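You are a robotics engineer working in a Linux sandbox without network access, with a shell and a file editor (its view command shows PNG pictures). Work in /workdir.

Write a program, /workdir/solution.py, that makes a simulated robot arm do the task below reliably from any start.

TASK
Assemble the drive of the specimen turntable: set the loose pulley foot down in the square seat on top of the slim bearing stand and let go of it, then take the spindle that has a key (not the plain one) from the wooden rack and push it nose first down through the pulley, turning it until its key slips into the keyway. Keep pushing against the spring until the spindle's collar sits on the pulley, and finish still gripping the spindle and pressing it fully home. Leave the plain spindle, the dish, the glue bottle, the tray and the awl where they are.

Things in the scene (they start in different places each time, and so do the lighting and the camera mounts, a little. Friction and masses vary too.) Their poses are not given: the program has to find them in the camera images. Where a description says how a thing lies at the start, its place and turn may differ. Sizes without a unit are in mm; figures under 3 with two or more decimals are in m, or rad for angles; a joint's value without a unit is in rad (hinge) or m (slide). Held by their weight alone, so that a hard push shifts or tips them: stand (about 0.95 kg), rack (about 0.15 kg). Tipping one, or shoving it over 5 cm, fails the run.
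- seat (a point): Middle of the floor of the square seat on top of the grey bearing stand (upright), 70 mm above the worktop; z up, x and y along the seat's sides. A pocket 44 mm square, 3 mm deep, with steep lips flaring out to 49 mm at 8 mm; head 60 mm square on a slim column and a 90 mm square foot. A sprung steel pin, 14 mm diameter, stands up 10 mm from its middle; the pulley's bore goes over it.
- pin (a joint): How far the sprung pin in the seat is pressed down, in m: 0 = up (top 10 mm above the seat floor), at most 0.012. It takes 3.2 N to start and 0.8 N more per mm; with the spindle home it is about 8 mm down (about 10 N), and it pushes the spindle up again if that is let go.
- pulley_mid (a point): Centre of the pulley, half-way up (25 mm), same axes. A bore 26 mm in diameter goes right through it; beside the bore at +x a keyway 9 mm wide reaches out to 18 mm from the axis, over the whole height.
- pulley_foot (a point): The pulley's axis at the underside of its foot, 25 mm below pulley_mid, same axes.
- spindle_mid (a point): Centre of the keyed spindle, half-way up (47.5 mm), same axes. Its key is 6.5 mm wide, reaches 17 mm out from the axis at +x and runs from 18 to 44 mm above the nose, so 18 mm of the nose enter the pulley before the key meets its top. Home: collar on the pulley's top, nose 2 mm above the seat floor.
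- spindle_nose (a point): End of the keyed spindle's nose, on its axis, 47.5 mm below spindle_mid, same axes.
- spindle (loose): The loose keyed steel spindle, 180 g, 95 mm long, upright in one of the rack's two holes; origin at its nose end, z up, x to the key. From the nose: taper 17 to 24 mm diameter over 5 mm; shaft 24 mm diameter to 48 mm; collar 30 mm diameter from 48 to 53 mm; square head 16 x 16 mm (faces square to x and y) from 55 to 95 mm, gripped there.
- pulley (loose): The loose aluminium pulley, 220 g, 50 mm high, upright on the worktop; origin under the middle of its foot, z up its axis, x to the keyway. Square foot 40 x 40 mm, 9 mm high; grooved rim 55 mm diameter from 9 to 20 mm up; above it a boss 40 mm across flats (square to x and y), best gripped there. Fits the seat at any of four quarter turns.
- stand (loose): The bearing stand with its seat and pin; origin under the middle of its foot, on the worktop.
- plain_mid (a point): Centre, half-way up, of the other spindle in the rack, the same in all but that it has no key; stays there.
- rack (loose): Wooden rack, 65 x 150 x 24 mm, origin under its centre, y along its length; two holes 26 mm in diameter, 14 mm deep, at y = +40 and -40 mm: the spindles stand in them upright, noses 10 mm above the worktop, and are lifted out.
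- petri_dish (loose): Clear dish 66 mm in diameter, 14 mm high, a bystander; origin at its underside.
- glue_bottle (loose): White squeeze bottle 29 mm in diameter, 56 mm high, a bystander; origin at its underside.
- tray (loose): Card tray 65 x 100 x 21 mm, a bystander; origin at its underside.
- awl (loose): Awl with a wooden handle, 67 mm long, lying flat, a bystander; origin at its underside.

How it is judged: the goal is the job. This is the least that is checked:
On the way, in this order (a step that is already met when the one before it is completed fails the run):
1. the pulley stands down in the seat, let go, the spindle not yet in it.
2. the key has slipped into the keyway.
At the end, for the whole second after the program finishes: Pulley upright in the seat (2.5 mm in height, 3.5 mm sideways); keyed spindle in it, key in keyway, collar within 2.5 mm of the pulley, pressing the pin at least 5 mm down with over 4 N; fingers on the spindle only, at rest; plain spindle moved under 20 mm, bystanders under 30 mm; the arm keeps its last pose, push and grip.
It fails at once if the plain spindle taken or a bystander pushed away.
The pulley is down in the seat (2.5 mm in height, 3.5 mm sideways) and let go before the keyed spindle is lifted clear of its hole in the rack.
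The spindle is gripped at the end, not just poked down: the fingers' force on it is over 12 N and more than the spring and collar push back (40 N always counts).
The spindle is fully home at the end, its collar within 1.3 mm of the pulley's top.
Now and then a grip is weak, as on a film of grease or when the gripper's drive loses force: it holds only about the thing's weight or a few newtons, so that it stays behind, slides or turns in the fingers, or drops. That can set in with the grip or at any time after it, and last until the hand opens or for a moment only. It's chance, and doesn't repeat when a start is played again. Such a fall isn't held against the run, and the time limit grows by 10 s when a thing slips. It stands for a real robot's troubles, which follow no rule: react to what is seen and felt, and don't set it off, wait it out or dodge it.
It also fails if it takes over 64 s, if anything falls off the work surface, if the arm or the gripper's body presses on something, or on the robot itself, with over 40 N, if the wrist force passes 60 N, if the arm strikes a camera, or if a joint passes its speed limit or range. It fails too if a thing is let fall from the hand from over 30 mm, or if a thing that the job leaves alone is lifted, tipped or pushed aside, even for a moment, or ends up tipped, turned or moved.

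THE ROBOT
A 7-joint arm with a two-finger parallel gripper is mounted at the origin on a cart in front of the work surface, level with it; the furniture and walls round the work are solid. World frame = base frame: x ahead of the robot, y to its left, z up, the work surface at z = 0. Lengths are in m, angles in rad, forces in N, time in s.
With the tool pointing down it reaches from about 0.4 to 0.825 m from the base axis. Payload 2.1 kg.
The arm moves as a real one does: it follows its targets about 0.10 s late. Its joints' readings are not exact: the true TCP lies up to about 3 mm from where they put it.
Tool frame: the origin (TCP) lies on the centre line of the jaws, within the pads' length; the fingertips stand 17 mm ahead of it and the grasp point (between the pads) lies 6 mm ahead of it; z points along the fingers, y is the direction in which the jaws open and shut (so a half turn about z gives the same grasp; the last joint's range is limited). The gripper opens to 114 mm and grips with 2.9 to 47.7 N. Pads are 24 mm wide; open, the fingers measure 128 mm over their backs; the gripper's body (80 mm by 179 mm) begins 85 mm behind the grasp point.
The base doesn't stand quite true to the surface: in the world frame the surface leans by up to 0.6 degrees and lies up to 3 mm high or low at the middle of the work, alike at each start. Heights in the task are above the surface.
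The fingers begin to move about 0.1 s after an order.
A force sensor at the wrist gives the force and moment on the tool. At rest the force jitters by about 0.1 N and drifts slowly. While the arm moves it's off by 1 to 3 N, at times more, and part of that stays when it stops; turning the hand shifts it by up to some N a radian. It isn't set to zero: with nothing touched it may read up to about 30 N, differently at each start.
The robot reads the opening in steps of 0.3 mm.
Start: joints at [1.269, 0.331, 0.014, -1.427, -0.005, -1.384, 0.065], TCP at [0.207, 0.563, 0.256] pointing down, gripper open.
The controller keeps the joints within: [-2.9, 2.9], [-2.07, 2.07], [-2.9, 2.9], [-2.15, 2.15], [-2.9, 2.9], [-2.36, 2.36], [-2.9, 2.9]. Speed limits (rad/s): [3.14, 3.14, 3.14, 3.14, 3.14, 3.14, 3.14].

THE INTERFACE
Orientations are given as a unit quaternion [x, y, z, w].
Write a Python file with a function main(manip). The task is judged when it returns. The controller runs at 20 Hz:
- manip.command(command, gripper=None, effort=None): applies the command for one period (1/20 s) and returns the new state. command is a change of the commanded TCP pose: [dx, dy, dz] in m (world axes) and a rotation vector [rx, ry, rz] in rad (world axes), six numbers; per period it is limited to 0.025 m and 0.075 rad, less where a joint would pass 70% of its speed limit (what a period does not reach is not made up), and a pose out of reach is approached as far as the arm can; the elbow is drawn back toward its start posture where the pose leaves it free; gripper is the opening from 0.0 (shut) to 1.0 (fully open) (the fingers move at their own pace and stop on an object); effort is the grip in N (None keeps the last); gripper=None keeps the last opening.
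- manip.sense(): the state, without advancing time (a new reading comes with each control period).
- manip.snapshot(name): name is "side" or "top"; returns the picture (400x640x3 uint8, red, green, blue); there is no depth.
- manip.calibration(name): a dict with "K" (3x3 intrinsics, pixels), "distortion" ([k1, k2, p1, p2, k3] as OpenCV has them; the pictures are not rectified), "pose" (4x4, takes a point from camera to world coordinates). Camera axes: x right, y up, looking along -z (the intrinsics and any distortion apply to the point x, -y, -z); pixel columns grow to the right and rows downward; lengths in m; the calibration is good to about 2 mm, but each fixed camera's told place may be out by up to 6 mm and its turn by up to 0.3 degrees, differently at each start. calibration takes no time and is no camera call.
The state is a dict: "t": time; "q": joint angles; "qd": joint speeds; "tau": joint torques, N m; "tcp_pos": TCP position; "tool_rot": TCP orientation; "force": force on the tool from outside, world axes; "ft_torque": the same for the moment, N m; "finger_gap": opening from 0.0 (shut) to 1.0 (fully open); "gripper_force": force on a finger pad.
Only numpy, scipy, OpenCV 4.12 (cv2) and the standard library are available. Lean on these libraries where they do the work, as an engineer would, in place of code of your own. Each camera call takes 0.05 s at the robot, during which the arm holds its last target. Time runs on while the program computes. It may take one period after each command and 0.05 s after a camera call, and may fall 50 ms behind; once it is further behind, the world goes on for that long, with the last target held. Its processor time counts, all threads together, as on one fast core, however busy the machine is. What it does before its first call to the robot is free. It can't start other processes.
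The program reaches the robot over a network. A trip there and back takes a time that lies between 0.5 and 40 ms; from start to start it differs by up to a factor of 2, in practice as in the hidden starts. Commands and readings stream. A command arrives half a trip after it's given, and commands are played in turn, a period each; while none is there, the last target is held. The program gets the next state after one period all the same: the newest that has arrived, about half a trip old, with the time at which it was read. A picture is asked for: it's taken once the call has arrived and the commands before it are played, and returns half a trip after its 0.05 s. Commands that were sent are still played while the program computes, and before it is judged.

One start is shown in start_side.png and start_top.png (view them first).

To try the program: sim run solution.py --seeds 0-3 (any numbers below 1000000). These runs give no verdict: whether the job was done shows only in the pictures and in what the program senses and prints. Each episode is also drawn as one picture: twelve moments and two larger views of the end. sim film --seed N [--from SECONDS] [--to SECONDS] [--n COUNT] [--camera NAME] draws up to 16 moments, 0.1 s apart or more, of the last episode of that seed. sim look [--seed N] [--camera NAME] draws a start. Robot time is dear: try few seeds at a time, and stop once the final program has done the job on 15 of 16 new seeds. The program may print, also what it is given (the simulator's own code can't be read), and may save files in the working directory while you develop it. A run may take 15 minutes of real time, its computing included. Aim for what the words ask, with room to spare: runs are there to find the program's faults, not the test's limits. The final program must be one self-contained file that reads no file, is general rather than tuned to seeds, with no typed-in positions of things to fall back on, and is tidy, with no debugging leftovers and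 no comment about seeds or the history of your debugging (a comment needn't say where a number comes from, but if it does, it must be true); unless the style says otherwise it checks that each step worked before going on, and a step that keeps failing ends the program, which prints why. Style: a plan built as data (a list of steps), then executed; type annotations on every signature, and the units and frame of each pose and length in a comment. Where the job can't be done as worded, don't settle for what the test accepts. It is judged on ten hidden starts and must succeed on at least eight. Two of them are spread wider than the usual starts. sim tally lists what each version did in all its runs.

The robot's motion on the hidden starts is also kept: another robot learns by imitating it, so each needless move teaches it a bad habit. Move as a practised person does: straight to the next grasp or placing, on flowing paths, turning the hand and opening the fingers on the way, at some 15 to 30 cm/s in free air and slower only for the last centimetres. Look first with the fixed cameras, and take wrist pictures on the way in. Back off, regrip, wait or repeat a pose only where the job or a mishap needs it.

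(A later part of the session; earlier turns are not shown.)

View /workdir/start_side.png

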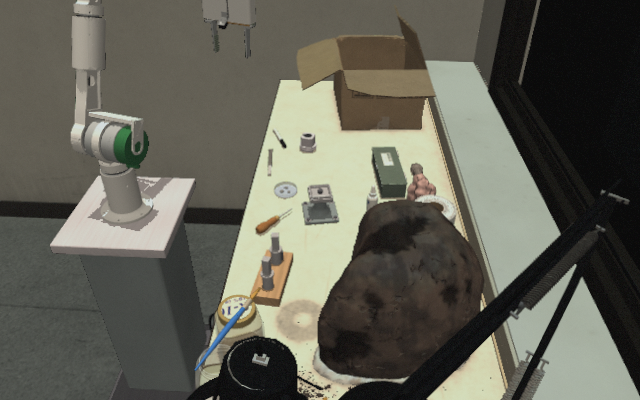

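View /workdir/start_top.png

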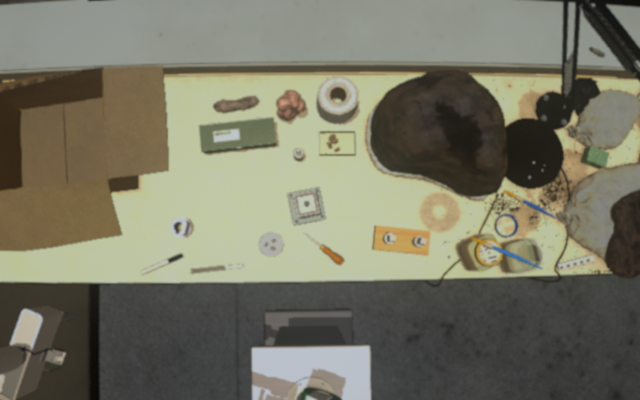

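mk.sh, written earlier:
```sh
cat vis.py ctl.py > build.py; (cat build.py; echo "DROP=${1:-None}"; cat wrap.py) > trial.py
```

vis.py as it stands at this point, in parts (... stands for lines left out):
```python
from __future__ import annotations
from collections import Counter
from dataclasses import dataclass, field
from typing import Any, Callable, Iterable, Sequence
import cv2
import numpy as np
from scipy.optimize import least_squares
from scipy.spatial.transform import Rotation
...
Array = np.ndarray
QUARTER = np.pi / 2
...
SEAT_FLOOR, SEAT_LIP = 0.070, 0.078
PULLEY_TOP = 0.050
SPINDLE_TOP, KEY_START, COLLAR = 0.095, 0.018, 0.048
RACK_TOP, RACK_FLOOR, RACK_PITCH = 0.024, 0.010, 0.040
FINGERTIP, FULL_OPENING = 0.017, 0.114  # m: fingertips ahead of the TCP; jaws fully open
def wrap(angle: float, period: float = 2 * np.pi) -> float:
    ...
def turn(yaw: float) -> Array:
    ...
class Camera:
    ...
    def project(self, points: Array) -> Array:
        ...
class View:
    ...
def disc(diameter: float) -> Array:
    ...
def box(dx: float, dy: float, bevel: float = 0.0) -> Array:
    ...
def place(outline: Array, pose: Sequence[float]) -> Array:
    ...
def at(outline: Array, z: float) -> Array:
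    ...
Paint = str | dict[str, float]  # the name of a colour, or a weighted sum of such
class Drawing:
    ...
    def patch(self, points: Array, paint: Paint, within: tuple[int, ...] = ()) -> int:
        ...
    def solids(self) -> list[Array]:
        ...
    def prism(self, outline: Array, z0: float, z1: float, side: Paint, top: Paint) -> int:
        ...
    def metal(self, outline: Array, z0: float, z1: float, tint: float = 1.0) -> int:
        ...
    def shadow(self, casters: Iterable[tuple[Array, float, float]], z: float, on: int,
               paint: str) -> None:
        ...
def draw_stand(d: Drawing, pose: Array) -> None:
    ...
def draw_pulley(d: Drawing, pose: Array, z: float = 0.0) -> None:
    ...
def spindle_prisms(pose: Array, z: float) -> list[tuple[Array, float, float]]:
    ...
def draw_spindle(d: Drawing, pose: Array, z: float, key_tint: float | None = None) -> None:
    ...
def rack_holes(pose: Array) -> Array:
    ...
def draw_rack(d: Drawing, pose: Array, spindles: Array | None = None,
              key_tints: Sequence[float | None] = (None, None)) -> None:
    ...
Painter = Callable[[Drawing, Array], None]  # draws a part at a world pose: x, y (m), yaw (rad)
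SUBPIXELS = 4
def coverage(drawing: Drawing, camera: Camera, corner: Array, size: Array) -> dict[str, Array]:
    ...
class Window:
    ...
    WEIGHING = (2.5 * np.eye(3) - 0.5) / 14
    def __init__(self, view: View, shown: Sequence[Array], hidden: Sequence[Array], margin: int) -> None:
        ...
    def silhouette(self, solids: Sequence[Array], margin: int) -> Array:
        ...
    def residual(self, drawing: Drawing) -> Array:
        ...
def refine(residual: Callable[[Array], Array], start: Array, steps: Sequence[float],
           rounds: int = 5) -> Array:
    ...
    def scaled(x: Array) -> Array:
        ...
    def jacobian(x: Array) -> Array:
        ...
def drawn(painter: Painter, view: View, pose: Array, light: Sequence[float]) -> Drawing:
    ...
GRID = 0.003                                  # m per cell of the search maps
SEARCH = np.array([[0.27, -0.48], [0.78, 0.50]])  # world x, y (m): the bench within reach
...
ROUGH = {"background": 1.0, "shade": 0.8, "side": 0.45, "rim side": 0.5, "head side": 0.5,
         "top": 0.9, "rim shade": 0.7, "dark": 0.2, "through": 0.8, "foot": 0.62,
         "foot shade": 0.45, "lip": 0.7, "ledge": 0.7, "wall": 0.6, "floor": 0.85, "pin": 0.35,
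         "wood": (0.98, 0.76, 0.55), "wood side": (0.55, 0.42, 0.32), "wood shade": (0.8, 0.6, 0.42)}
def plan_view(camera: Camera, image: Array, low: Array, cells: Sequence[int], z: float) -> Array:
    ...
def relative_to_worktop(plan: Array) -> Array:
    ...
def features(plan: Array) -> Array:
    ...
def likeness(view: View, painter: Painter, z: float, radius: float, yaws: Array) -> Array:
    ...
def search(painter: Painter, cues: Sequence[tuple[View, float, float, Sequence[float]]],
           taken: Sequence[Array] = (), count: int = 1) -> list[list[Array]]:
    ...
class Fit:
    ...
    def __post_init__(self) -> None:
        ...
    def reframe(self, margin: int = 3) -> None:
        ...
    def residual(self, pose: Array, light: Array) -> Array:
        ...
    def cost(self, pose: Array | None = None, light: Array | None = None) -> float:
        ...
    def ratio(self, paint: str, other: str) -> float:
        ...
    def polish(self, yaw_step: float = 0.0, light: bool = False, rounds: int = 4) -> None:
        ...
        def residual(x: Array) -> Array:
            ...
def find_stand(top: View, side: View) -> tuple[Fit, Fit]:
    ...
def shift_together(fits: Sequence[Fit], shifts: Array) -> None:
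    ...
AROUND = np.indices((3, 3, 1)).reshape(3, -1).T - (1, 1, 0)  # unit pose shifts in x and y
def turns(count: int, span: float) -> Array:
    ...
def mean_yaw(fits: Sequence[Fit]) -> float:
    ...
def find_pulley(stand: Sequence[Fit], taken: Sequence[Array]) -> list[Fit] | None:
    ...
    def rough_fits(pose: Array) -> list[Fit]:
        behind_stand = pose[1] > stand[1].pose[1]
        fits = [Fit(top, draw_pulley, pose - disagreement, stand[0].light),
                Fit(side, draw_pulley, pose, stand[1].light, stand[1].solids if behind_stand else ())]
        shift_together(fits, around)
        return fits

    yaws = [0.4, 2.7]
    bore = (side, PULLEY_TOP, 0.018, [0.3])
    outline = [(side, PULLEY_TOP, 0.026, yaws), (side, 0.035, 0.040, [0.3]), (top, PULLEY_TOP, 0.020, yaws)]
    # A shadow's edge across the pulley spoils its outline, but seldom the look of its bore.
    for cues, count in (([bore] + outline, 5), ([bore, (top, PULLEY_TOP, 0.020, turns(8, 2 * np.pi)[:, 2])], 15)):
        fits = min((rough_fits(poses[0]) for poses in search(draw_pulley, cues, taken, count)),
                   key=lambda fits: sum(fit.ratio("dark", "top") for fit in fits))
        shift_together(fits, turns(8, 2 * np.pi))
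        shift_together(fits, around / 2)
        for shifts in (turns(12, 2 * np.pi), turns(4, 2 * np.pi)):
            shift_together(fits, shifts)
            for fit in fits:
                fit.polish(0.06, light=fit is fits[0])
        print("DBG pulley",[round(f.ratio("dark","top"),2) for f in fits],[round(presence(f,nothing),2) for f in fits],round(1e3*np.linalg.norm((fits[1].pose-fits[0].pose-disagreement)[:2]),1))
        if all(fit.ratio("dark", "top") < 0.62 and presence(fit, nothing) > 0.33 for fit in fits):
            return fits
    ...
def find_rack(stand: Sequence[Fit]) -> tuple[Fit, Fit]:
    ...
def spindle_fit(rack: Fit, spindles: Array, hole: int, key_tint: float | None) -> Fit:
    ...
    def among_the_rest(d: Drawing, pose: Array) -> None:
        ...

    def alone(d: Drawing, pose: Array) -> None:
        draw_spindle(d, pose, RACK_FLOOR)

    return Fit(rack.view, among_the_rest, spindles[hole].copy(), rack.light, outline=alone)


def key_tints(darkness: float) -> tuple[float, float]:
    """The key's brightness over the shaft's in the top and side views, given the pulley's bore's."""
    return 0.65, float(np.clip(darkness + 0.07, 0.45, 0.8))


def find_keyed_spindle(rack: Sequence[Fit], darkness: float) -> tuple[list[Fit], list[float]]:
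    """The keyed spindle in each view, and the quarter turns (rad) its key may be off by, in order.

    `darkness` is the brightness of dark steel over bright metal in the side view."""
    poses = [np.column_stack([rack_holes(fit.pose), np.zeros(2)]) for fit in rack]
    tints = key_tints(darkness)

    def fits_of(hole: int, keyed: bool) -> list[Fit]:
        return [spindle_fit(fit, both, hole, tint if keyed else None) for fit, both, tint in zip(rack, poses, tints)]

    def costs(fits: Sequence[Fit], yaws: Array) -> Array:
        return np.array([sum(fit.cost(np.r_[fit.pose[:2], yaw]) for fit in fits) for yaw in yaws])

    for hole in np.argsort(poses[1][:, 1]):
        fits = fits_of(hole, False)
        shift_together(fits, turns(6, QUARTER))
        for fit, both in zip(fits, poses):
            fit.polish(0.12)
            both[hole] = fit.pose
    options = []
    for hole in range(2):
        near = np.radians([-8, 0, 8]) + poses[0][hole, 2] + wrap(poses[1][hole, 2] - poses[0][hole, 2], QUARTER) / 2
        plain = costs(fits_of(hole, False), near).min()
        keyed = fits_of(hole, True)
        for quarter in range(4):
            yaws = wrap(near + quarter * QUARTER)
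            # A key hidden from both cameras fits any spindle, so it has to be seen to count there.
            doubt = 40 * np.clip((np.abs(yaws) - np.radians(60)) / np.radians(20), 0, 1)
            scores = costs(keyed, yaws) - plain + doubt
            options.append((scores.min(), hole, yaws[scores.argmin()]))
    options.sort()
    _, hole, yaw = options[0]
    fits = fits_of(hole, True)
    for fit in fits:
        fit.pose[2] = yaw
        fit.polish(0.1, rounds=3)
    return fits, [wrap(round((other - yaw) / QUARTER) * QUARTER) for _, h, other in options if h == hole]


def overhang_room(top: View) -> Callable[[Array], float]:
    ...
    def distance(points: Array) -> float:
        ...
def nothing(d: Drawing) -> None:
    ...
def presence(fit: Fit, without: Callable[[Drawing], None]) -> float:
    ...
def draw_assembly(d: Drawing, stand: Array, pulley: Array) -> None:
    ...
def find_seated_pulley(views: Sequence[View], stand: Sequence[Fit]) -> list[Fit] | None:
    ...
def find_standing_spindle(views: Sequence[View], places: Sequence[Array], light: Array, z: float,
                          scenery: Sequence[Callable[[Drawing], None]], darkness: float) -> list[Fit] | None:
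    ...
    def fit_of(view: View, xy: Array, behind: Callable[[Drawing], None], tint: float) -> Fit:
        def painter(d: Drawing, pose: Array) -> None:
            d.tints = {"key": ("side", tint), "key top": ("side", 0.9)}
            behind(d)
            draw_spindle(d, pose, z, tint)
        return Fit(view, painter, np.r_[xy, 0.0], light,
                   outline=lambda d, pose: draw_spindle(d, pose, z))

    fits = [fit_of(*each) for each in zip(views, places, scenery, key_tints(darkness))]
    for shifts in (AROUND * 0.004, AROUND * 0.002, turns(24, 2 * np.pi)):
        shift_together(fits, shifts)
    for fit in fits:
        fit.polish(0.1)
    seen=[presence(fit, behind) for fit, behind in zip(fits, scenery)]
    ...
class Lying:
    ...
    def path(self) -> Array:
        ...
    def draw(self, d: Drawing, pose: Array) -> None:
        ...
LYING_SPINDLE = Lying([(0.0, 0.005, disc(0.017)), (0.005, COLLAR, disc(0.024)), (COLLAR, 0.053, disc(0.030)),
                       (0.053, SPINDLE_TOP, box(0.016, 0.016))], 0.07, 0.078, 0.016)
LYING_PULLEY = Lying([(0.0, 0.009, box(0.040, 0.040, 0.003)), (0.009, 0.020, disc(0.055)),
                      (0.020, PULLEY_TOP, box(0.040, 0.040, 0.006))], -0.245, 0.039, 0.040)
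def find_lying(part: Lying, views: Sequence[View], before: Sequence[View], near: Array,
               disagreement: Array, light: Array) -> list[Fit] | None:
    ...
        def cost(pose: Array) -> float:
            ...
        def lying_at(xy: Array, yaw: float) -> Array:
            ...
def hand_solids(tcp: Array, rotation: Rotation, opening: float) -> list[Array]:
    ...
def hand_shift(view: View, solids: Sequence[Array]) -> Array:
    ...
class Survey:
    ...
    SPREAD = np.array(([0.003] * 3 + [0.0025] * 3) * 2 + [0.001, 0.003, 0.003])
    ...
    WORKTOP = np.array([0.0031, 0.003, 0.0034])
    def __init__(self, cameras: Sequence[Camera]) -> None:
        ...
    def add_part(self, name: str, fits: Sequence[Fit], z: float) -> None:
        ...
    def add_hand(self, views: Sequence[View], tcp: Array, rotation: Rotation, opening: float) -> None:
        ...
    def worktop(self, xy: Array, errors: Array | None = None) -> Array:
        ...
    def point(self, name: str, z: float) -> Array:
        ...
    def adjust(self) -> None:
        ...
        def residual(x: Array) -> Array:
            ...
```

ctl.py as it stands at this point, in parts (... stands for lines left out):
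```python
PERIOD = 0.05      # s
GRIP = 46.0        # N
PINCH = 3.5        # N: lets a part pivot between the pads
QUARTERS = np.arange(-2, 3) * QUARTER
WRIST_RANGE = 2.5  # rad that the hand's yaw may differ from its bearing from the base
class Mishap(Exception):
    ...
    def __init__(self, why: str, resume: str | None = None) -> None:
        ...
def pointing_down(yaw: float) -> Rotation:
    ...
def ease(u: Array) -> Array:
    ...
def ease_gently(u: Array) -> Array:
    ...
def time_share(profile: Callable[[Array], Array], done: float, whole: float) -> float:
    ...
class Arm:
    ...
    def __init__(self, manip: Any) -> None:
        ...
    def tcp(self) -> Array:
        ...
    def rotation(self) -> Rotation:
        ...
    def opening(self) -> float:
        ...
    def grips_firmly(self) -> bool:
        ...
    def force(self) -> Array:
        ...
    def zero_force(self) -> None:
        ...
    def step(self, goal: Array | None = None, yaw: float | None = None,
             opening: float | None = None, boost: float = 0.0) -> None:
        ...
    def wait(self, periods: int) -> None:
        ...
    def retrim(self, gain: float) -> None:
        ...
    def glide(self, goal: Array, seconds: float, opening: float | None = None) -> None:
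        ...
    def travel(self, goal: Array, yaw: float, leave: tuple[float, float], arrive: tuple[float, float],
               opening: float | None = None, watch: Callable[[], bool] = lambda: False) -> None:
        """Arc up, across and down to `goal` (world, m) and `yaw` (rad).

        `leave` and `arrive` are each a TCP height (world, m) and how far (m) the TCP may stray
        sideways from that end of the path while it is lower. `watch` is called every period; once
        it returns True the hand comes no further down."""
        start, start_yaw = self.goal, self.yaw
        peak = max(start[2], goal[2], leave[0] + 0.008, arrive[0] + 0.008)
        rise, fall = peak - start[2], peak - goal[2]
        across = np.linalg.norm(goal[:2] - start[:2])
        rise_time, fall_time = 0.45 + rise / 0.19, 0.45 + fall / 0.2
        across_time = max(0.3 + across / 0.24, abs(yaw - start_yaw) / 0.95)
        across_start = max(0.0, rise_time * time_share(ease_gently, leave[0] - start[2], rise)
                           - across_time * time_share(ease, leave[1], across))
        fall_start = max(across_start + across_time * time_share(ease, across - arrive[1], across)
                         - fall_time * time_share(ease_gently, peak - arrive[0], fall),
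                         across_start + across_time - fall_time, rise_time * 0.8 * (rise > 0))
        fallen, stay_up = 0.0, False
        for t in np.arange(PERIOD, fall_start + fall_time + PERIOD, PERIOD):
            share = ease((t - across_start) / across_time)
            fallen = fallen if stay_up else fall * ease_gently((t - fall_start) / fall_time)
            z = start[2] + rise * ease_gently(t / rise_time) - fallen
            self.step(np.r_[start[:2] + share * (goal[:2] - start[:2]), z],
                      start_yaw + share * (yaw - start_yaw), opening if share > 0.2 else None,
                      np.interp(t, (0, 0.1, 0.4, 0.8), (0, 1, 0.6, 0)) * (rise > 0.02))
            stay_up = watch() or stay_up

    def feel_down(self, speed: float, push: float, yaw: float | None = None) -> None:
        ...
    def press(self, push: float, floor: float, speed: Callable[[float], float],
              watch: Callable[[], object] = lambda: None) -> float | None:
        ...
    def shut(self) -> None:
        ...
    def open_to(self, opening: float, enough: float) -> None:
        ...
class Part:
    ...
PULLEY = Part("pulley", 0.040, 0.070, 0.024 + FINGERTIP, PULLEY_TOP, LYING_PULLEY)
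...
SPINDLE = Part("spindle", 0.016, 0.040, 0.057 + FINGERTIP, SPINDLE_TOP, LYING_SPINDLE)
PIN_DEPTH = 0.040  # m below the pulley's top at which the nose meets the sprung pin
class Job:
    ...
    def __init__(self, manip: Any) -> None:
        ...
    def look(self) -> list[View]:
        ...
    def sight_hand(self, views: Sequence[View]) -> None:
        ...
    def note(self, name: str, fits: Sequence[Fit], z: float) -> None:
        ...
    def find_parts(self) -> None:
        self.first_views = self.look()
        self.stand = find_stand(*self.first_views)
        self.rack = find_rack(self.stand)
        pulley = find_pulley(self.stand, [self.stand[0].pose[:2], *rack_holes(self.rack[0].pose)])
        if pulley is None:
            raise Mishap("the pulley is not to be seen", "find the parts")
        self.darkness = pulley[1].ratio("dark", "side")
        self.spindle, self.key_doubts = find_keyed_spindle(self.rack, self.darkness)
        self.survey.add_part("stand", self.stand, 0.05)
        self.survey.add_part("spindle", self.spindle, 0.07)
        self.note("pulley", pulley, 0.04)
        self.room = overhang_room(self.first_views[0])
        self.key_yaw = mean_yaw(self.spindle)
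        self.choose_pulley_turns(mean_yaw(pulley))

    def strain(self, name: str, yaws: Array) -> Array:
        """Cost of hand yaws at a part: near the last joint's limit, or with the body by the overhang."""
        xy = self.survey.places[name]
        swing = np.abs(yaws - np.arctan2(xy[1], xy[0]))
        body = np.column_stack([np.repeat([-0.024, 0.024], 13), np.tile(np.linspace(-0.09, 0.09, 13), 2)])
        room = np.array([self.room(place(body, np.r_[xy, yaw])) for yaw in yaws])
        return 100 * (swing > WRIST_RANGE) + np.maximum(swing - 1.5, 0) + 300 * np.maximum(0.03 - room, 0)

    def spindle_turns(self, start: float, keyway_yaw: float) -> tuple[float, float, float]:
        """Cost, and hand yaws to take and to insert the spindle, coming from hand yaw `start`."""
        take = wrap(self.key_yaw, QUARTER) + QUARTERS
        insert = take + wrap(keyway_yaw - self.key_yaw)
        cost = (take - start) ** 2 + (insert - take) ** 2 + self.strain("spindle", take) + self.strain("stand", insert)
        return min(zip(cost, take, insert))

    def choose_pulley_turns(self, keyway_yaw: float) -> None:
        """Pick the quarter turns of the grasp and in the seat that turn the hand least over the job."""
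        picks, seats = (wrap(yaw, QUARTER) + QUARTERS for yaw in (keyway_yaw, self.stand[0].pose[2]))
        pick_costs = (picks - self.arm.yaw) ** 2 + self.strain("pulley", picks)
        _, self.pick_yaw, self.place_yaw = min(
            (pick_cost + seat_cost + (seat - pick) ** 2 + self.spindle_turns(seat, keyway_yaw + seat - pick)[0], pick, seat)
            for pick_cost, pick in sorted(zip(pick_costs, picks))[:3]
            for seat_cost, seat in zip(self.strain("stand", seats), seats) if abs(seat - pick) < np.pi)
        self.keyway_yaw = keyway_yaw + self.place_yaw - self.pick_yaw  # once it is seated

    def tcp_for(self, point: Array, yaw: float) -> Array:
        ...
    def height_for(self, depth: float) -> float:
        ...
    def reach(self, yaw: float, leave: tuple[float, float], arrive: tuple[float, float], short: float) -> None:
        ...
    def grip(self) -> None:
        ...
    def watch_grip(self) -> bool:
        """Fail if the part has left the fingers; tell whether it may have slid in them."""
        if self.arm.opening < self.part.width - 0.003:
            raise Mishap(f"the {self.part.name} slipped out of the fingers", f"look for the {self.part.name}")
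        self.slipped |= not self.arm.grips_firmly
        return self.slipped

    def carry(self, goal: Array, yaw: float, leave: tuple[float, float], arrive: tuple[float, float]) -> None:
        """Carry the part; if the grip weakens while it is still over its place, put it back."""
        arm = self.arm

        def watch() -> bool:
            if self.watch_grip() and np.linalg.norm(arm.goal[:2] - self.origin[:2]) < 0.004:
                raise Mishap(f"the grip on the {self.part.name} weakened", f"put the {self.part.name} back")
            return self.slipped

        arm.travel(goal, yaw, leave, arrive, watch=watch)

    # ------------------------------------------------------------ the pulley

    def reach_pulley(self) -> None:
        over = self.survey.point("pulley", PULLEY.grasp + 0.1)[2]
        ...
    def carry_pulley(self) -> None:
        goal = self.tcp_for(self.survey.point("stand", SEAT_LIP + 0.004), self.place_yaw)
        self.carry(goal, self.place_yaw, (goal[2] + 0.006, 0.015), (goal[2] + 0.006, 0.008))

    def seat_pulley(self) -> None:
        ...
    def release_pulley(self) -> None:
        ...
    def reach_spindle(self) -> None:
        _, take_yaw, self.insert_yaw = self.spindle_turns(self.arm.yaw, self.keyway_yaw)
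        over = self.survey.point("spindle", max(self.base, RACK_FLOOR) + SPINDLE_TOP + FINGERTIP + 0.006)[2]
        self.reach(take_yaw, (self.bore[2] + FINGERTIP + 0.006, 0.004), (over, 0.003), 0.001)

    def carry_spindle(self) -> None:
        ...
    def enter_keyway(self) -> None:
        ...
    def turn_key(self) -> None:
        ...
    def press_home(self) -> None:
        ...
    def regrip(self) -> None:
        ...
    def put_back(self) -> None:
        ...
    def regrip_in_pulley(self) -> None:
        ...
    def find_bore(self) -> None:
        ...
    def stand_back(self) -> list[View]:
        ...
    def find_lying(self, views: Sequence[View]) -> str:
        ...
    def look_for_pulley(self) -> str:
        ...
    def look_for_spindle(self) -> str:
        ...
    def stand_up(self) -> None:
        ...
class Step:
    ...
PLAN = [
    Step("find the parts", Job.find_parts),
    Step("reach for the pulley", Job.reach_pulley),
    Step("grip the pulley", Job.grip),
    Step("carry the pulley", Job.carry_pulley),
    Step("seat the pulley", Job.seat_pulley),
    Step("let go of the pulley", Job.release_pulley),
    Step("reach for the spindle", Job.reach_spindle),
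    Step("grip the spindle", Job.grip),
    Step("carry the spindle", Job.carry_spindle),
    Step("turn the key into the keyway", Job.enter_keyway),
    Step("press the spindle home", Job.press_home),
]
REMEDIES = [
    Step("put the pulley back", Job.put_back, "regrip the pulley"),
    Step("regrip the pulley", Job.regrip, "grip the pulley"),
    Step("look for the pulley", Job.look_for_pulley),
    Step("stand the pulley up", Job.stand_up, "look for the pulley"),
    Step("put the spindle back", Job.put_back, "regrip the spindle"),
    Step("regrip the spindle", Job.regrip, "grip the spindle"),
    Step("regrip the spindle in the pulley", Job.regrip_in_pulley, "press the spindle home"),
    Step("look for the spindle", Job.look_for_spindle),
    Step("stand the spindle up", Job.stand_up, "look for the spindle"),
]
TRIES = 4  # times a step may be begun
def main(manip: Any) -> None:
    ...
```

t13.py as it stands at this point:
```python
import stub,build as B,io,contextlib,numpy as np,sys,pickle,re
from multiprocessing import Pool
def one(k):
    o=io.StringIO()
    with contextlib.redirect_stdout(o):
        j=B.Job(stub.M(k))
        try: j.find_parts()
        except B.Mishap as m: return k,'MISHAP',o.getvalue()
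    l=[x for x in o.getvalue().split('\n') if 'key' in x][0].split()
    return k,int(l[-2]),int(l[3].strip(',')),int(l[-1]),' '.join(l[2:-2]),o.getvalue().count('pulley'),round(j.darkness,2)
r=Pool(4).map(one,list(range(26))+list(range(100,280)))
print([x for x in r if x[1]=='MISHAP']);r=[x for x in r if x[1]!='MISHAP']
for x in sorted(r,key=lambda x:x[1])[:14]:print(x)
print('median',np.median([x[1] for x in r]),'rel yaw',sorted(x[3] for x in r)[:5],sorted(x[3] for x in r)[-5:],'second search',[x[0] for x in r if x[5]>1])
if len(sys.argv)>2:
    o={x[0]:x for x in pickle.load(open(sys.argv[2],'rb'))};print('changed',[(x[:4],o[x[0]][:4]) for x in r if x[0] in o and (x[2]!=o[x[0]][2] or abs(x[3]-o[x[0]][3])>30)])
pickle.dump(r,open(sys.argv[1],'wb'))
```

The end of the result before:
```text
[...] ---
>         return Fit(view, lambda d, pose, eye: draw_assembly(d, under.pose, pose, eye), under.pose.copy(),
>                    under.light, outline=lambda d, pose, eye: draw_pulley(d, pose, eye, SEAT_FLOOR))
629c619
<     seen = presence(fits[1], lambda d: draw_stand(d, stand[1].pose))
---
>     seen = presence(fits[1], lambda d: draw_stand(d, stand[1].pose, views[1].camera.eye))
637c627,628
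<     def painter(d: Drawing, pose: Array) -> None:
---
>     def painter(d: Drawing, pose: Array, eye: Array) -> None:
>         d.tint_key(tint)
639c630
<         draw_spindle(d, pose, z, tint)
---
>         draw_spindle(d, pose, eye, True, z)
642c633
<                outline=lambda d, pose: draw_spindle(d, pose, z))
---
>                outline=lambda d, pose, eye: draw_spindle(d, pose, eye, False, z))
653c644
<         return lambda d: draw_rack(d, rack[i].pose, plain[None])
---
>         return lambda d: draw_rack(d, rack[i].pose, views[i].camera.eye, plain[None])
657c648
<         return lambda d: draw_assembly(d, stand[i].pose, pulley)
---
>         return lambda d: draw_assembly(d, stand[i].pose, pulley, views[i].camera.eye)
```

```bash
cd /workdir && sed -n 312,505p vis.py
```

```bash
cd /workdir && nproc; cat stub.py; python -c "
import pickle
for f in ('k0','k1'):
    r=pickle.load(open(f'logs/{f}.pkl','rb'))
    print(f)
    for x in sorted(r,key=lambda x:x[1])[:14]:print(x)
"
```

```text
def drawn(painter: Painter, view: View, pose: Array, light: Sequence[float]) -> Drawing:
    drawing = Drawing(view.camera.eye, light)
    painter(drawing, pose)
    return drawing


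# ---------------------------------------------------------------- finding the parts

GRID = 0.003                                  # m per cell of the search maps
SEARCH = np.array([[0.27, -0.48], [0.78, 0.50]])  # world x, y (m): the bench within reach
# Rough colours, as fractions of the bare worktop's, for the first search.
ROUGH = {"background": 1.0, "shade": 0.8, "side": 0.45, "rim side": 0.5, "head side": 0.5,
         "top": 0.9, "rim shade": 0.7, "dark": 0.2, "through": 0.8, "foot": 0.62,
         "foot shade": 0.45, "lip": 0.7, "ledge": 0.7, "wall": 0.6, "floor": 0.85, "pin": 0.35,
         "wood": (0.98, 0.76, 0.55), "wood side": (0.55, 0.42, 0.32), "wood shade": (0.8, 0.6, 0.42)}


def plan_view(camera: Camera, image: Array, low: Array, cells: Sequence[int], z: float) -> Array:
    """The picture resampled on the level plane at height z (m), from world x, y = `low` (m)."""
    xy = np.indices(cells).reshape(2, -1).T * GRID + low
    pixels = camera.project(at(xy, z)).reshape(*cells, 2).astype(np.float32)
    return cv2.remap(image.astype(np.float32), pixels, None, cv2.INTER_LINEAR)


def relative_to_worktop(plan: Array) -> Array:
    """A plan view's colours as fractions of the lit worktop's."""
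    sample = plan[::4, ::4].reshape(-1, 3)
    grey = sample.mean(1)
    return plan / np.median(sample[grey >= np.percentile(grey, 70)], axis=0)


def features(plan: Array) -> Array:
    """Brightness and warmth of a plan view whose colours are fractions of the worktop's."""
    grey = plan.mean(2)
    return np.dstack([np.maximum(grey, 0.3), (plan[..., 0] - plan[..., 2]) / (grey + 0.3) * 1.5]).astype(np.float32)


def likeness(view: View, painter: Painter, z: float, radius: float, yaws: Array) -> Array:
    """Correlation with a part for each yaw (rad) and search cell, within `radius` at height z (m)."""
    n = round(radius / GRID)
    cells = np.round((SEARCH[1] - SEARCH[0]) / GRID).astype(int)
    plan = plan_view(view.camera, view.image, SEARCH[0] - n * GRID, cells + 2 * n, z)
    plan = features(relative_to_worktop(plan))
    middle = SEARCH.mean(0)
    corner = view.camera.project(at(middle[None], z))[0].astype(int) - 60
    maps = []
    for yaw in yaws:
        layers = coverage(drawn(painter, view, np.r_[middle, yaw], (0, 0)), view.camera, corner,
                          np.array([120, 120]))
        image = np.ones(view.image.shape, np.float32)
        image[corner[1]:corner[1] + 120, corner[0]:corner[0] + 120] = sum(
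            layer[..., None] * np.broadcast_to(ROUGH[paint], 3) for paint, layer in layers.items())
        template = plan_view(view.camera, image, middle - n * GRID, (2 * n + 1,) * 2, z)
        maps.append(cv2.matchTemplate(plan, features(template), cv2.TM_CCOEFF_NORMED))
    return np.array(maps)


def search(painter: Painter, cues: Sequence[tuple[View, float, float, Sequence[float]]],
           taken: Sequence[Array] = (), count: int = 1) -> list[list[Array]]:
    """Likely places of a part, best first, away from the world x, y (m) in `taken`.

    A cue is a view with the height (m), radius (m) and yaws (rad) to correlate at. A place is a
    rough world pose (x, y in m, yaw in rad) from each cue."""
    maps = [likeness(view, painter, z, radius, yaws) for view, z, radius, yaws in cues]
    reach = 3  # cells by which a camera may be out
    kernel = np.ones((2 * reach + 1,) * 2, np.uint8)
    best = np.mean([cv2.dilate(stack.max(0), kernel) for stack in maps], axis=0)
    xy = np.indices(best.shape).transpose(1, 2, 0) * GRID + SEARCH[0]
    for other in taken:
        best[np.linalg.norm(xy - other, axis=2) < 0.06] = -1
    found, floor = [], best.max() - 0.2
    while len(found) < count and best.max() > floor:
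        i, j = np.unravel_index(best.argmax(), best.shape)
        near = np.s_[max(i - reach, 0):i + reach + 1, max(j - reach, 0):j + reach + 1]
        poses = []
        for stack, (*_, yaws) in zip(maps, cues):
            scores = stack[:, near[0], near[1]]
            k, *cell = np.unravel_index(scores.argmax(), scores.shape)
            poses.append(np.r_[xy[near][tuple(cell)], yaws[k]])
        found.append(poses)
        best[np.linalg.norm(xy - xy[i, j], axis=2) < 0.05] = -1
    return found


@dataclass
class Fit:
    """A part as one view shows it."""
    view: View
    painter: Painter
    pose: Array    # x, y (m), yaw (rad) in the world, by this camera's told calibration
    light: Array   # see Drawing
    hidden: Sequence[Array] = ()    # solids that stand in front of it
    outline: Painter | None = None  # draws the part alone, if `painter` adds its surroundings

    def __post_init__(self) -> None:
        self.reframe()

    def reframe(self, margin: int = 3) -> None:
        self.solids = drawn(self.outline or self.painter, self.view, self.pose, self.light).solids()
        self.window = Window(self.view, self.solids, self.hidden, margin)

    def residual(self, pose: Array, light: Array) -> Array:
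        return self.window.residual(drawn(self.painter, self.view, pose, light))

    def cost(self, pose: Array | None = None, light: Array | None = None) -> float:
        pose, light = self.pose if pose is None else pose, self.light if light is None else light
        return float(np.sum(self.residual(pose, light) ** 2))

    def ratio(self, paint: str, other: str) -> float:
        """Brightness of one paint over another's."""
        self.cost()
        return float(self.window.colours[paint].mean() / max(self.window.colours[other].mean(), 1.0))

    def polish(self, yaw_step: float = 0.0, light: bool = False, rounds: int = 4) -> None:
        """Refine the place, and the yaw (given a step in rad) and the light if asked."""
        values = np.r_[self.pose, self.light]
        steps = np.array([0.001, 0.001, yaw_step, 0.05 * light, 0.05 * light])
        free = steps > 0

        def residual(x: Array) -> Array:
            values[free] = x
            return self.residual(values[:3], values[3:])

        values[free] = refine(residual, values[free], steps[free], rounds)
        self.pose, self.light = values[:3], values[3:]
        self.reframe()


def find_stand(top: View, side: View) -> tuple[Fit, Fit]:
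    yaws = np.arange(4) * QUARTER / 4
    pin_above, pin_beside, head, _ = search(draw_stand, [
        (top, SEAT_LIP, 0.018, [0.0]), (side, 0.075, 0.018, [0.0]),
        (top, SEAT_LIP, 0.030, yaws), (side, 0.060, 0.050, [0.0])])[0]
    above = Fit(top, draw_stand, np.r_[pin_above[:2], head[2]], np.zeros(2))
    above.polish(0.03)
    beside = Fit(side, draw_stand, np.r_[pin_beside[:2], above.pose[2]], above.light)
    above.reframe(7)
    beside.reframe(7)
    for step in (0.9, 0.4, 0.2):
        above.light = beside.light = min(
            above.light + AROUND[:, :2] * step, key=lambda l: above.cost(light=l) + beside.cost(light=l))
    for fit in (above, beside):
        fit.reframe()
        fit.polish(0.02, light=True)
    return above, beside


def shift_together(fits: Sequence[Fit], shifts: Array) -> None:
    """Move all the views' poses by the shift (x, y in m, yaw in rad) that suits them best."""
    best = min(shifts, key=lambda shift: sum(fit.cost(fit.pose + shift) for fit in fits))
    for fit in fits:
        fit.pose = fit.pose + best
        fit.reframe()


AROUND = np.indices((3, 3, 1)).reshape(3, -1).T - (1, 1, 0)  # unit pose shifts in x and y


def turns(count: int, span: float) -> Array:
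    """Pose shifts of `count` even turns over `span` (rad)."""
    return np.outer(np.arange(count) * span / count, (0, 0, 1))


def mean_yaw(fits: Sequence[Fit]) -> float:
    return float(np.mean([fit.pose[2] for fit in fits]))


def find_pulley(stand: Sequence[Fit], taken: Sequence[Array]) -> list[Fit] | None:
    """The pulley in each view if it stands on the worktop, away from the world x, y (m) in `taken`."""
    top, side = (fit.view for fit in stand)
    disagreement = (stand[1].pose - stand[0].pose) * (1, 1, 0)
    around = AROUND * (0.002, 0.004, 0)

    def rough_fits(pose: Array) -> list[Fit]:
        behind_stand = pose[1] > stand[1].pose[1]
        fits = [Fit(top, draw_pulley, pose - disagreement, stand[0].light),
                Fit(side, draw_pulley, pose, stand[1].light, stand[1].solids if behind_stand else ())]
        shift_together(fits, around)
        return fits

    yaws = [0.4, 2.7]
    bore = (side, PULLEY_TOP, 0.018, [0.3])
    outline = [(side, PULLEY_TOP, 0.026, yaws), (side, 0.035, 0.040, [0.3]), (top, PULLEY_TOP, 0.020, yaws)]
    # A shadow's edge across the pulley spoils its outline, but seldom the look of its bore.
    for cues, count in (([bore] + outline, 5), ([bore, (top, PULLEY_TOP, 0.020, turns(8, 2 * np.pi)[:, 2])], 15)):
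        fits = min((rough_fits(poses[0]) for poses in search(draw_pulley, cues, taken, count)),
                   key=lambda fits: sum(fit.ratio("dark", "top") for fit in fits))
        shift_together(fits, turns(8, 2 * np.pi))
        shift_together(fits, around / 2)
        for shifts in (turns(12, 2 * np.pi), turns(4, 2 * np.pi)):
            shift_together(fits, shifts)
            for fit in fits:
                fit.polish(0.06, light=fit is fits[0])
        print("DBG pulley",[round(f.ratio("dark","top"),2) for f in fits],[round(presence(f,nothing),2) for f in fits],round(1e3*np.linalg.norm((fits[1].pose-fits[0].pose-disagreement)[:2]),1))
```

```text
4
import sys,numpy as np;from dev import load;import build as B
from scipy.spatial.transform import Rotation as R
class M:
    def __init__(s,k): s.d=load(k);s.s=dict(load(0)['state']);s.g=1
    def sense(s): return dict(s.s)
    def calibration(s,n): return s.d[n+'_cal']
    def snapshot(s,n): return s.d[n][0]
    def command(s,c,g=None,e=None):
        t=s.s;t['t']+=.05;t['tcp_pos']=t['tcp_pos']+c[:3];t['tool_rot']=(R.from_rotvec(c[3:])*R.from_quat(t['tool_rot'])).as_quat()
        if g is not None:s.g=g
        w=(.04 if t['t']<6 else .016)/.114;t['finger_gap']=max(s.g,w);t['gripper_force']=46*(s.g<w);return dict(t)
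if __name__=='__main__': B.main(M(0))
k0
(20, 1, 1, 23, '[(-10, 1, 17), (-10, 0, -35), (18, 0, 47)]', 1, 0.48)
(212, 1, 0, -42, '[(2, 0, -28), (3, 1, 43), (8, 0, 62)]', 1, 0.67)
(210, 3, 0, -38, '[(-8, 0, -26), (-5, 1, 64), (2, 0, 64)]', 1, 0.54)
(151, 13, 0, -47, '[(5, 0, -34), (17, 0, 48), (17, 1, 41)]', 1, 0.53)
(117, 17, 1, 31, '[(-25, 1, 25), (-8, 0, -41), (12, 0, 49)]', 1, 0.51)
(205, 20, 0, 36, '[(7, 0, 39), (27, 1, -48), (32, 0, -51)]', 1, 0.46)
(242, 26, 0, -24, '[(6, 0, -30), (32, 1, -57), (38, 0, 60)]', 1, 0.49)
(213, 28, 1, 50, '[(-14, 1, 59), (13, 0, -47), (44, 1, -39)]', 1, 0.65)
(224, 34, 0, -31, '[(-11, 0, -19), (23, 1, 109), (31, 0, 71)]', 1, 0.57)
(130, 37, 1, -4, '[(-24, 1, 3), (13, 0, -57), (41, 1, 93)]', 1, 0.47)
(15, 38, 0, 36, '[(-19, 0, 46), (-1, 0, -44), (19, 1, 59)]', 1, 0.44)
(166, 38, 0, -36, '[(-13, 0, -22), (25, 1, 111), (37, 0, 68)]', 1, 0.6)
(140, 39, 0, -32, '[(0, 0, -26), (38, 0, -108), (38, 1, 62)]', 1, 0.39)
(132, 42, 0, -25, '[(-17, 0, -12), (24, 0, 78), (25, 1, 61)]', 2, 0.47)
k1
(212, 1, 1, 30, '[(2, 1, 44), (3, 0, -20), (11, 0, 70)]', 1, 0.72)
(20, 3, 1, 23, '[(18, 1, 16), (21, 0, -41), (23, 0, 49)]', 1, 0.8)
(210, 3, 0, -42, '[(-5, 0, -29), (-2, 1, 66), (8, 0, 61)]', 1, 0.54)
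(168, 8, 1, -38, '[(0, 1, -29), (0, 1, 61), (8, 0, -42)]', 1, 0.97)
(151, 15, 1, 38, '[(-9, 1, 51), (6, 0, -34), (19, 0, 56)]', 1, 0.59)
(272, 19, 0, -49, '[(-2, 0, -49), (1, 0, 41), (17, 1, -48)]', 1, 0.76)
(117, 23, 1, 31, '[(-11, 1, 26), (12, 0, -42), (13, 0, 48)]', 1, 0.68)
(242, 24, 0, -25, '[(10, 0, -31), (34, 1, -57), (48, 0, 59)]', 1, 0.49)
(265, 24, 1, -32, '[(-13, 1, -35), (10, 0, -53), (14, 1, 55)]', 1, 0.81)
(133, 32, 1, -1, '[(4, 1, 5), (36, 0, -65), (48, 1, 95)]', 1, 0.91)
(177, 33, 0, 2, '[(-20, 0, 0), (13, 1, -40), (34, 1, 50)]', 1, 0.68)
(205, 35, 0, 41, '[(-7, 0, 43), (4, 0, -39), (28, 1, -47)]', 1, 0.46)
(224, 36, 0, -38, '[(-10, 0, -26), (24, 0, 64), (25, 1, 109)]', 1, 0.6)
(239, 36, 0, -16, '[(-15, 0, -29), (21, 1, -55), (40, 0, 61)]', 1, 0.63)
```

```bash
cd /workdir && export OMP_NUM_THREADS=1 && python - <<'E'
s=open('vis.py').read()
s=s.replace('''        if all(fit.ratio("dark", "top") < 0.62 and presence(fit, nothing) > 0.33 for fit in fits):
''','''        bores = [fit.ratio("dark", "top") for fit in fits]
        if bores[1] < 0.55 and sum(bores) < 1.1 and sum(presence(fit, nothing) for fit in fits) > 0.65:
''')
open('vis.py','w').write(s)
E
for t in "0.65,0.55" "0.55,0.48" "0.65,0.65"; do cat vis.py ctl.py | sed "s/return 0.65, float(np.clip(darkness + 0.07, 0.45, 0.8))/return $t/" > build.py; echo "== $t"; python t13.py logs/k_$t.pkl logs/k0.pkl; done
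```

```text
== 0.65,0.55
[(184, 'MISHAP', 'DBG pulley [0.53, 0.58] [0.69, 0.78] 0.6\nDBG pulley [0.53, 0.58] [0.69, 0.78] 0.6\n'), (215, 'MISHAP', 'DBG pulley [0.33, 0.57] [0.87, 0.83] 1.7\nDBG pulley [0.33, 0.57] [0.87, 0.83] 1.7\n')]
(210, 3, 0, -42, '[(-5, 0, -29), (-2, 1, 66), (8, 0, 61)]', 1, 0.54)
(212, 3, 1, 30, '[(-1, 1, 44), (2, 0, -20), (11, 0, 70)]', 1, 0.72)
(151, 14, 1, 38, '[(-9, 1, 51), (6, 0, -34), (19, 0, 56)]', 1, 0.59)
(242, 25, 0, -25, '[(10, 0, -31), (35, 1, -57), (48, 0, 59)]', 1, 0.49)
(205, 31, 0, 41, '[(-7, 0, 43), (1, 0, -39), (24, 1, -47)]', 1, 0.46)
(213, 35, 1, 50, '[(-14, 1, 58), (21, 0, -55), (51, 0, 125)]', 1, 0.73)
(224, 36, 0, -38, '[(-11, 0, -26), (24, 0, 64), (25, 1, 109)]', 1, 0.6)
(15, 38, 0, 37, '[(-21, 0, 47), (0, 0, -43), (17, 1, 59)]', 1, 0.45)
(20, 40, 1, 23, '[(-18, 1, 16), (21, 0, 49), (46, 0, -41)]', 1, 0.8)
(181, 40, 1, 43, '[(-37, 1, 56), (2, 0, 67), (26, 1, -34)]', 1, 0.48)
(111, 41, 1, 47, '[(-24, 1, 53), (-19, 1, -29), (16, 0, -32)]', 1, 0.48)
(272, 41, 0, 41, '[(-2, 0, 41), (10, 0, -49), (39, 1, 42)]', 1, 0.76)
(166, 43, 0, -43, '[(-14, 0, -30), (29, 1, 112), (33, 0, 68)]', 1, 0.64)
(132, 45, 0, -27, '[(-21, 0, -13), (22, 0, 77), (24, 1, 58)]', 2, 0.48)
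median 106.0 rel yaw [-53, -50, -50, -49, -48] [46, 47, 48, 50, 53] second search [132, 234]
changed [((151, 14, 1, 38), (151, 13, 0, -47)), ((212, 3, 1, 30), (212, 1, 0, -42))]
== 0.55,0.48
[(184, 'MISHAP', 'DBG pulley [0.53, 0.58] [0.69, 0.78] 0.6\nDBG pulley [0.53, 0.58] [0.69, 0.78] 0.6\n'), (215, 'MISHAP', 'DBG pulley [0.33, 0.57] [0.87, 0.83] 1.7\nDBG pulley [0.33, 0.57] [0.87, 0.83] 1.7\n')]
(212, 2, 1, 30, '[(0, 1, 44), (2, 0, -20), (12, 0, 70)]', 1, 0.72)
(210, 3, 0, -42, '[(-5, 0, -29), (-2, 1, 66), (8, 0, 61)]', 1, 0.54)
(151, 15, 1, 38, '[(-9, 1, 51), (6, 0, -34), (21, 0, 56)]', 1, 0.59)
(242, 29, 0, -25, '[(12, 0, -31), (41, 1, -57), (49, 0, 59)]', 1, 0.49)
(240, 34, 1, -11, '[(6, 1, -17), (35, 1, 73), (41, 0, 95)]', 1, 0.55)
(224, 35, 0, -38, '[(-11, 0, -26), (23, 1, 109), (25, 0, 64)]', 1, 0.6)
(214, 36, 1, 23, '[(-10, 1, 15), (26, 0, 90), (43, 1, 105)]', 1, 0.74)
(15, 39, 0, 37, '[(-19, 0, 47), (0, 0, -43), (20, 1, 59)]', 1, 0.45)
(213, 39, 1, 50, '[(-15, 1, 58), (23, 0, -55), (51, 0, 125)]', 1, 0.73)
(166, 41, 0, -43, '[(-14, 0, -30), (27, 1, 112), (35, 0, 68)]', 1, 0.64)
(181, 42, 1, 43, '[(-41, 1, 56), (2, 0, 67), (35, 0, -105)]', 1, 0.48)
(272, 42, 0, 41, '[(0, 0, 41), (17, 0, -49), (43, 1, 42)]', 1, 0.76)
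(111, 45, 1, 47, '[(-26, 1, 53), (-11, 1, -29), (19, 0, -32)]', 1, 0.48)
(205, 45, 0, 41, '[(-8, 0, 43), (8, 0, -39), (37, 1, -47)]', 1, 0.46)
median 101.0 rel yaw [-53, -50, -49, -48, -48] [46, 47, 48, 50, 53] second search [132, 234]
changed [((151, 15, 1, 38), (151, 13, 0, -47)), ((212, 2, 1, 30), (212, 1, 0, -42))]
== 0.65,0.65
[(184, 'MISHAP', 'DBG pulley [0.53, 0.58] [0.69, 0.78] 0.6\nDBG pulley [0.53, 0.58] [0.69, 0.78] 0.6\n'), (215, 'MISHAP', 'DBG pulley [0.33, 0.57] [0.87, 0.83] 1.7\nDBG pulley [0.33, 0.57] [0.87, 0.83] 1.7\n')]
(212, 2, 1, 30, '[(0, 1, 44), (2, 0, -20), (11, 0, 70)]', 1, 0.72)
(210, 3, 0, -42, '[(-5, 0, -29), (-2, 1, 66), (8, 0, 61)]', 1, 0.54)
(205, 14, 0, 41, '[(-9, 0, 43), (-8, 0, -39), (4, 1, -47)]', 1, 0.46)
(151, 15, 1, 38, '[(-9, 1, 51), (6, 0, -34), (19, 0, 56)]', 1, 0.59)
(242, 18, 0, -25, '[(10, 0, -31), (28, 1, -57), (48, 0, 59)]', 1, 0.49)
(20, 25, 1, 23, '[(-3, 1, 16), (21, 0, 49), (25, 0, -41)]', 1, 0.8)
(213, 34, 1, 50, '[(-14, 1, 58), (20, 0, -55), (51, 0, 125)]', 1, 0.73)
(15, 35, 0, 37, '[(-20, 0, 47), (3, 0, -43), (15, 1, -39)]', 1, 0.45)
(19, 35, 0, 4, '[(-35, 0, 3), (0, 1, -42), (27, 1, 48)]', 1, 0.44)
(224, 36, 0, -38, '[(-10, 0, -26), (24, 0, 64), (25, 1, 109)]', 1, 0.6)
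(231, 36, 0, 9, '[(-7, 0, 19), (29, 1, -46), (33, 1, 44)]', 1, 0.55)
(117, 37, 1, 31, '[(-23, 1, 26), (14, 0, 48), (27, 0, -42)]', 1, 0.68)
(272, 38, 0, 41, '[(-2, 0, 41), (2, 0, -49), (36, 1, 42)]', 1, 0.76)
(111, 40, 1, -35, '[(-27, 1, -29), (-24, 1, 45), (13, 0, -32)]', 1, 0.48)
median 99.5 rel yaw [-56, -53, -50, -50, -49] [46, 46, 46, 48, 50] second search [132, 234]
changed [((111, 40, 1, -35), (111, 64, 1, 44)), ((151, 15, 1, 38), (151, 13, 0, -47)), ((212, 2, 1, 30), (212, 1, 0, -42))]
```

```bash
cd /workdir && export OMP_NUM_THREADS=1 && python - <<'E'
s=open('vis.py').read()
s=s.replace('''        bores = [fit.ratio("dark", "top") for fit in fits]
        if bores[1] < 0.55 and sum(bores) < 1.1 and sum(presence(fit, nothing) for fit in fits) > 0.65:
''','''        if sum(presence(fit, nothing) - fit.ratio("dark", "top") for fit in fits) > -0.3:
''')
s=s.replace('''round(1e3*np.linalg.norm((fits[1].pose-fits[0].pose-disagreement)[:2]),1))''','''round(sum(presence(fit, nothing) - fit.ratio("dark", "top") for fit in fits),2))''')
a=s.index('def key_tints');b=s.index('def find_keyed_spindle')
s=s[:a]+s[b:]
s=s.replace('def find_keyed_spindle(rack: Sequence[Fit], darkness: float)','def find_keyed_spindle(rack: Sequence[Fit])')
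s=s.replace('''in order.

    `darkness` is the brightness of dark steel over bright metal in the side view."""''','''in order."""''')
s=s.replace('    tints = key_tints(darkness)\n','').replace('zip(rack, poses, tints)','zip(rack, poses, KEY_TINTS)')
s=s.replace('key_tints(darkness)','KEY_TINTS').replace('''keyway_yaw: float,
                       darkness: float)''','keyway_yaw: float)')
s=s.replace('''"wood shade": (0.8, 0.6, 0.42)}
''','''"wood shade": (0.8, 0.6, 0.42)}
KEY_TINTS = (0.6, 0.53)  # the dark key's brightness over the shaft's, in the top and side views
''')
open('vis.py','w').write(s)
s=open('ctl.py').read()
s=s.replace('        self.darkness = pulley[1].ratio("dark", "side")\n','').replace('self.rack, self.darkness','self.rack').replace('self.keyway_yaw, self.darkness','self.keyway_yaw')
s=s.replace('''               opening: float | None = None, watch: Callable[[], bool] = lambda: False) -> None:''','''               opening: float | None = None, cruise: float = 0.0,
               watch: Callable[[], bool] = lambda: False) -> None:''')
s=s.replace("peak = max(start[2], goal[2], leave[0]","peak = max(cruise, start[2], goal[2], leave[0]")
open('ctl.py','w').write(s)
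s=open('t13.py').read()
s=s.replace("round(j.darkness,2)","float([x for x in o.getvalue().split('\\n') if 'pulley' in x][-1].split()[-1])")
s+="print(sorted((x[6],x[0]) for x in r)[:10])\n"
open('t13.py','w').write(s)
E
sh mk.sh; python t13.py logs/k2.pkl logs/k0.pkl
```

```text
[]
(210, 3, 0, -42, '[(-5, 0, -29), (-2, 1, 66), (8, 0, 61)]', 1, 1.16)
(212, 3, 1, 30, '[(-1, 1, 44), (2, 0, -20), (11, 0, 70)]', 1, 0.75)
(151, 15, 1, 38, '[(-9, 1, 51), (6, 0, -34), (20, 0, 56)]', 1, 1.09)
(242, 26, 0, -25, '[(10, 0, -31), (37, 1, -57), (49, 0, 59)]', 1, 1.31)
(205, 35, 0, 41, '[(-8, 0, 43), (2, 0, -39), (28, 1, -47)]', 1, 0.7)
(224, 35, 0, -38, '[(-11, 0, -26), (24, 1, 109), (24, 0, 64)]', 1, 1.02)
(213, 36, 1, 50, '[(-15, 1, 58), (21, 0, -55), (51, 0, 125)]', 1, 1.0)
(15, 38, 0, 37, '[(-20, 0, 47), (0, 0, -43), (18, 1, 59)]', 1, 0.91)
(181, 41, 1, 43, '[(-39, 1, 56), (2, 0, 67), (29, 1, -34)]', 1, 1.25)
(272, 41, 0, 41, '[(-1, 0, 41), (12, 0, -49), (40, 1, 42)]', 1, 1.1)
(20, 42, 1, 23, '[(-20, 1, 16), (22, 0, 49), (50, 0, -41)]', 1, 1.09)
(111, 42, 1, 47, '[(-25, 1, 53), (-17, 1, -29), (17, 0, -32)]', 1, 0.25)
(166, 42, 0, -43, '[(-14, 0, -30), (28, 1, 112), (34, 0, 68)]', 1, 1.05)
(214, 42, 1, 23, '[(-16, 1, 15), (26, 0, 90), (43, 1, 105)]', 1, 0.94)
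median 102.5 rel yaw [-53, -50, -50, -49, -48] [46, 47, 48, 50, 53] second search [132, 234]
changed [((151, 15, 1, 38), (151, 13, 0, -47)), ((212, 3, 1, 30), (212, 1, 0, -42))]
[(0.09, 187), (0.25, 111), (0.25, 132), (0.32, 203), (0.36, 184), (0.36, 221), (0.47, 154), (0.57, 204), (0.67, 234), (0.69, 121)]
```

```bash
cd /workdir && python - <<'E'
s=open('vis.py').read()
s=s.replace('for fit in fits) > -0.3:','for fit in fits) > -0.2:')
open('vis.py','w').write(s)
s=open('ctl.py').read()
s=s.replace('''        sideways from that end of the path while it is lower. `watch` is called every period; once
        it returns True the hand comes no further down."""''','''        sideways from that end of the path while it is lower; the arc peaks at height `cruise` or
        more. `watch` is called every period; once it returns True the hand comes no further down."""''')
s=s.replace('''    def carry(self, goal: Array, yaw: float, leave: tuple[float, float], arrive: tuple[float, float]) -> None:''','''    def carry(self, goal: Array, yaw: float, leave: tuple[float, float], arrive: tuple[float, float]) -> None:''')
s=s.replace("arm.travel(goal, yaw, leave, arrive, watch=watch)","arm.travel(goal, yaw, leave, arrive, cruise=self.survey.point(\"stand\", CARRY_HEIGHT)[2] + self.held[2], watch=watch)")
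s=s.replace("self.carry(goal, self.place_yaw, (goal[2] + 0.006, 0.015), (goal[2] + 0.006, 0.008))","self.carry(goal, self.place_yaw, (goal[2] + 0.012, 0.018), (goal[2] + 0.006, 0.008))")
s=s.replace("SPINDLE = Part(\"spindle\", 0.016, 0.040, 0.057 + FINGERTIP)\n","SPINDLE = Part(\"spindle\", 0.016, 0.040, 0.057 + FINGERTIP)\nCARRY_HEIGHT = 0.106  # m above the worktop: a carried part clears the glue bottle's nozzle\n")
open('ctl.py','w').write(s)
E
sh mk.sh; sim run trial.py --seeds 26-29 2>&1 | tail -60
```

```text
seed 26: ran (17.79 s, 1.27 s of it while the program computed)
  peaks (forces smoothed over 0.04 s; joint_speed as a share of its limit): {'wrist_N': 13.65, 'joint_speed': 0.37}
  printed:
    log e94d5
    DBG pulley [0.28, 0.22] [0.87, 0.85] 1.22
    DBG key [(-65, 0, -23), (38, 1, -58), (50, 1, 122)] 103 -18
    DBG seat 0.0 [-0.03  0.17  5.85]
    DBG home 1.5 0.007890384863126931 [-0.09  0.09 13.43] 46.00032985210419
    Done: the spindle is held fully home.
seed 27: ran (18.22 s, 0.83 s of it while the program computed)
  peaks (forces smoothed over 0.04 s; joint_speed as a share of its limit): {'wrist_N': 14.48, 'joint_speed': 0.32}
  printed:
    log 1b27b
    DBG pulley [0.23, 0.27] [0.89, 0.9] 1.28
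    DBG key [(-90, 1, -24), (43, 0, 79), (46, 1, 66)] 133 -15
    DBG seat 0.3 [0.42 0.32 5.4 ]
    DBG home -1.0 0.00791162792186828 [-1.75  1.1  15.57] 45.833465312607586
    Done: the spindle is held fully home.
seed 28: ran (18.67 s, 0.94 s of it while the program computed)
  peaks (forces smoothed over 0.04 s; joint_speed as a share of its limit): {'wrist_N': 12.95, 'joint_speed': 0.61}
  printed:
    log a97b8
    DBG pulley [0.26, 0.24] [0.85, 0.83] 1.18
    DBG key [(-102, 1, -1), (19, 0, 66), (25, 0, -40)] 121 -11
    4.6 s, carry the pulley: the grip on the pulley weakened.
    DBG seat -0.1 [-0.04  0.86  6.71]
    DBG home 0.1 0.0076656394091624 [ 0.59  0.03 14.12] 45.99033236503601
    Done: the spindle is held fully home.
seed 29: ran (18.34 s, 1.86 s of it while the program computed)
  peaks (forces smoothed over 0.04 s; joint_speed as a share of its limit): {'wrist_N': 15.29, 'joint_speed': 0.36}
  printed:
    log 337dd
    DBG pulley [0.41, 0.38] [0.89, 0.76] 0.86
    DBG key [(-47, 0, -30), (-20, 0, 60), (21, 1, 52)] 67 -33
    DBG seat 0.4 [ 0.1  -0.23 12.97]
    DBG home -0.8 0.007669806115136318 [-2.71 -0.41 16.81] 45.88252952322364
    Done: the spindle is held fully home.
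seed 26 drawn, picture: /workdir/pics/film_50_26.png
seed 27 drawn, picture: /workdir/pics/film_50_27.png
seed 28 drawn, picture: /workdir/pics/film_50_28.png
seed 29 drawn, picture: /workdir/pics/film_50_29.png
4 run
```

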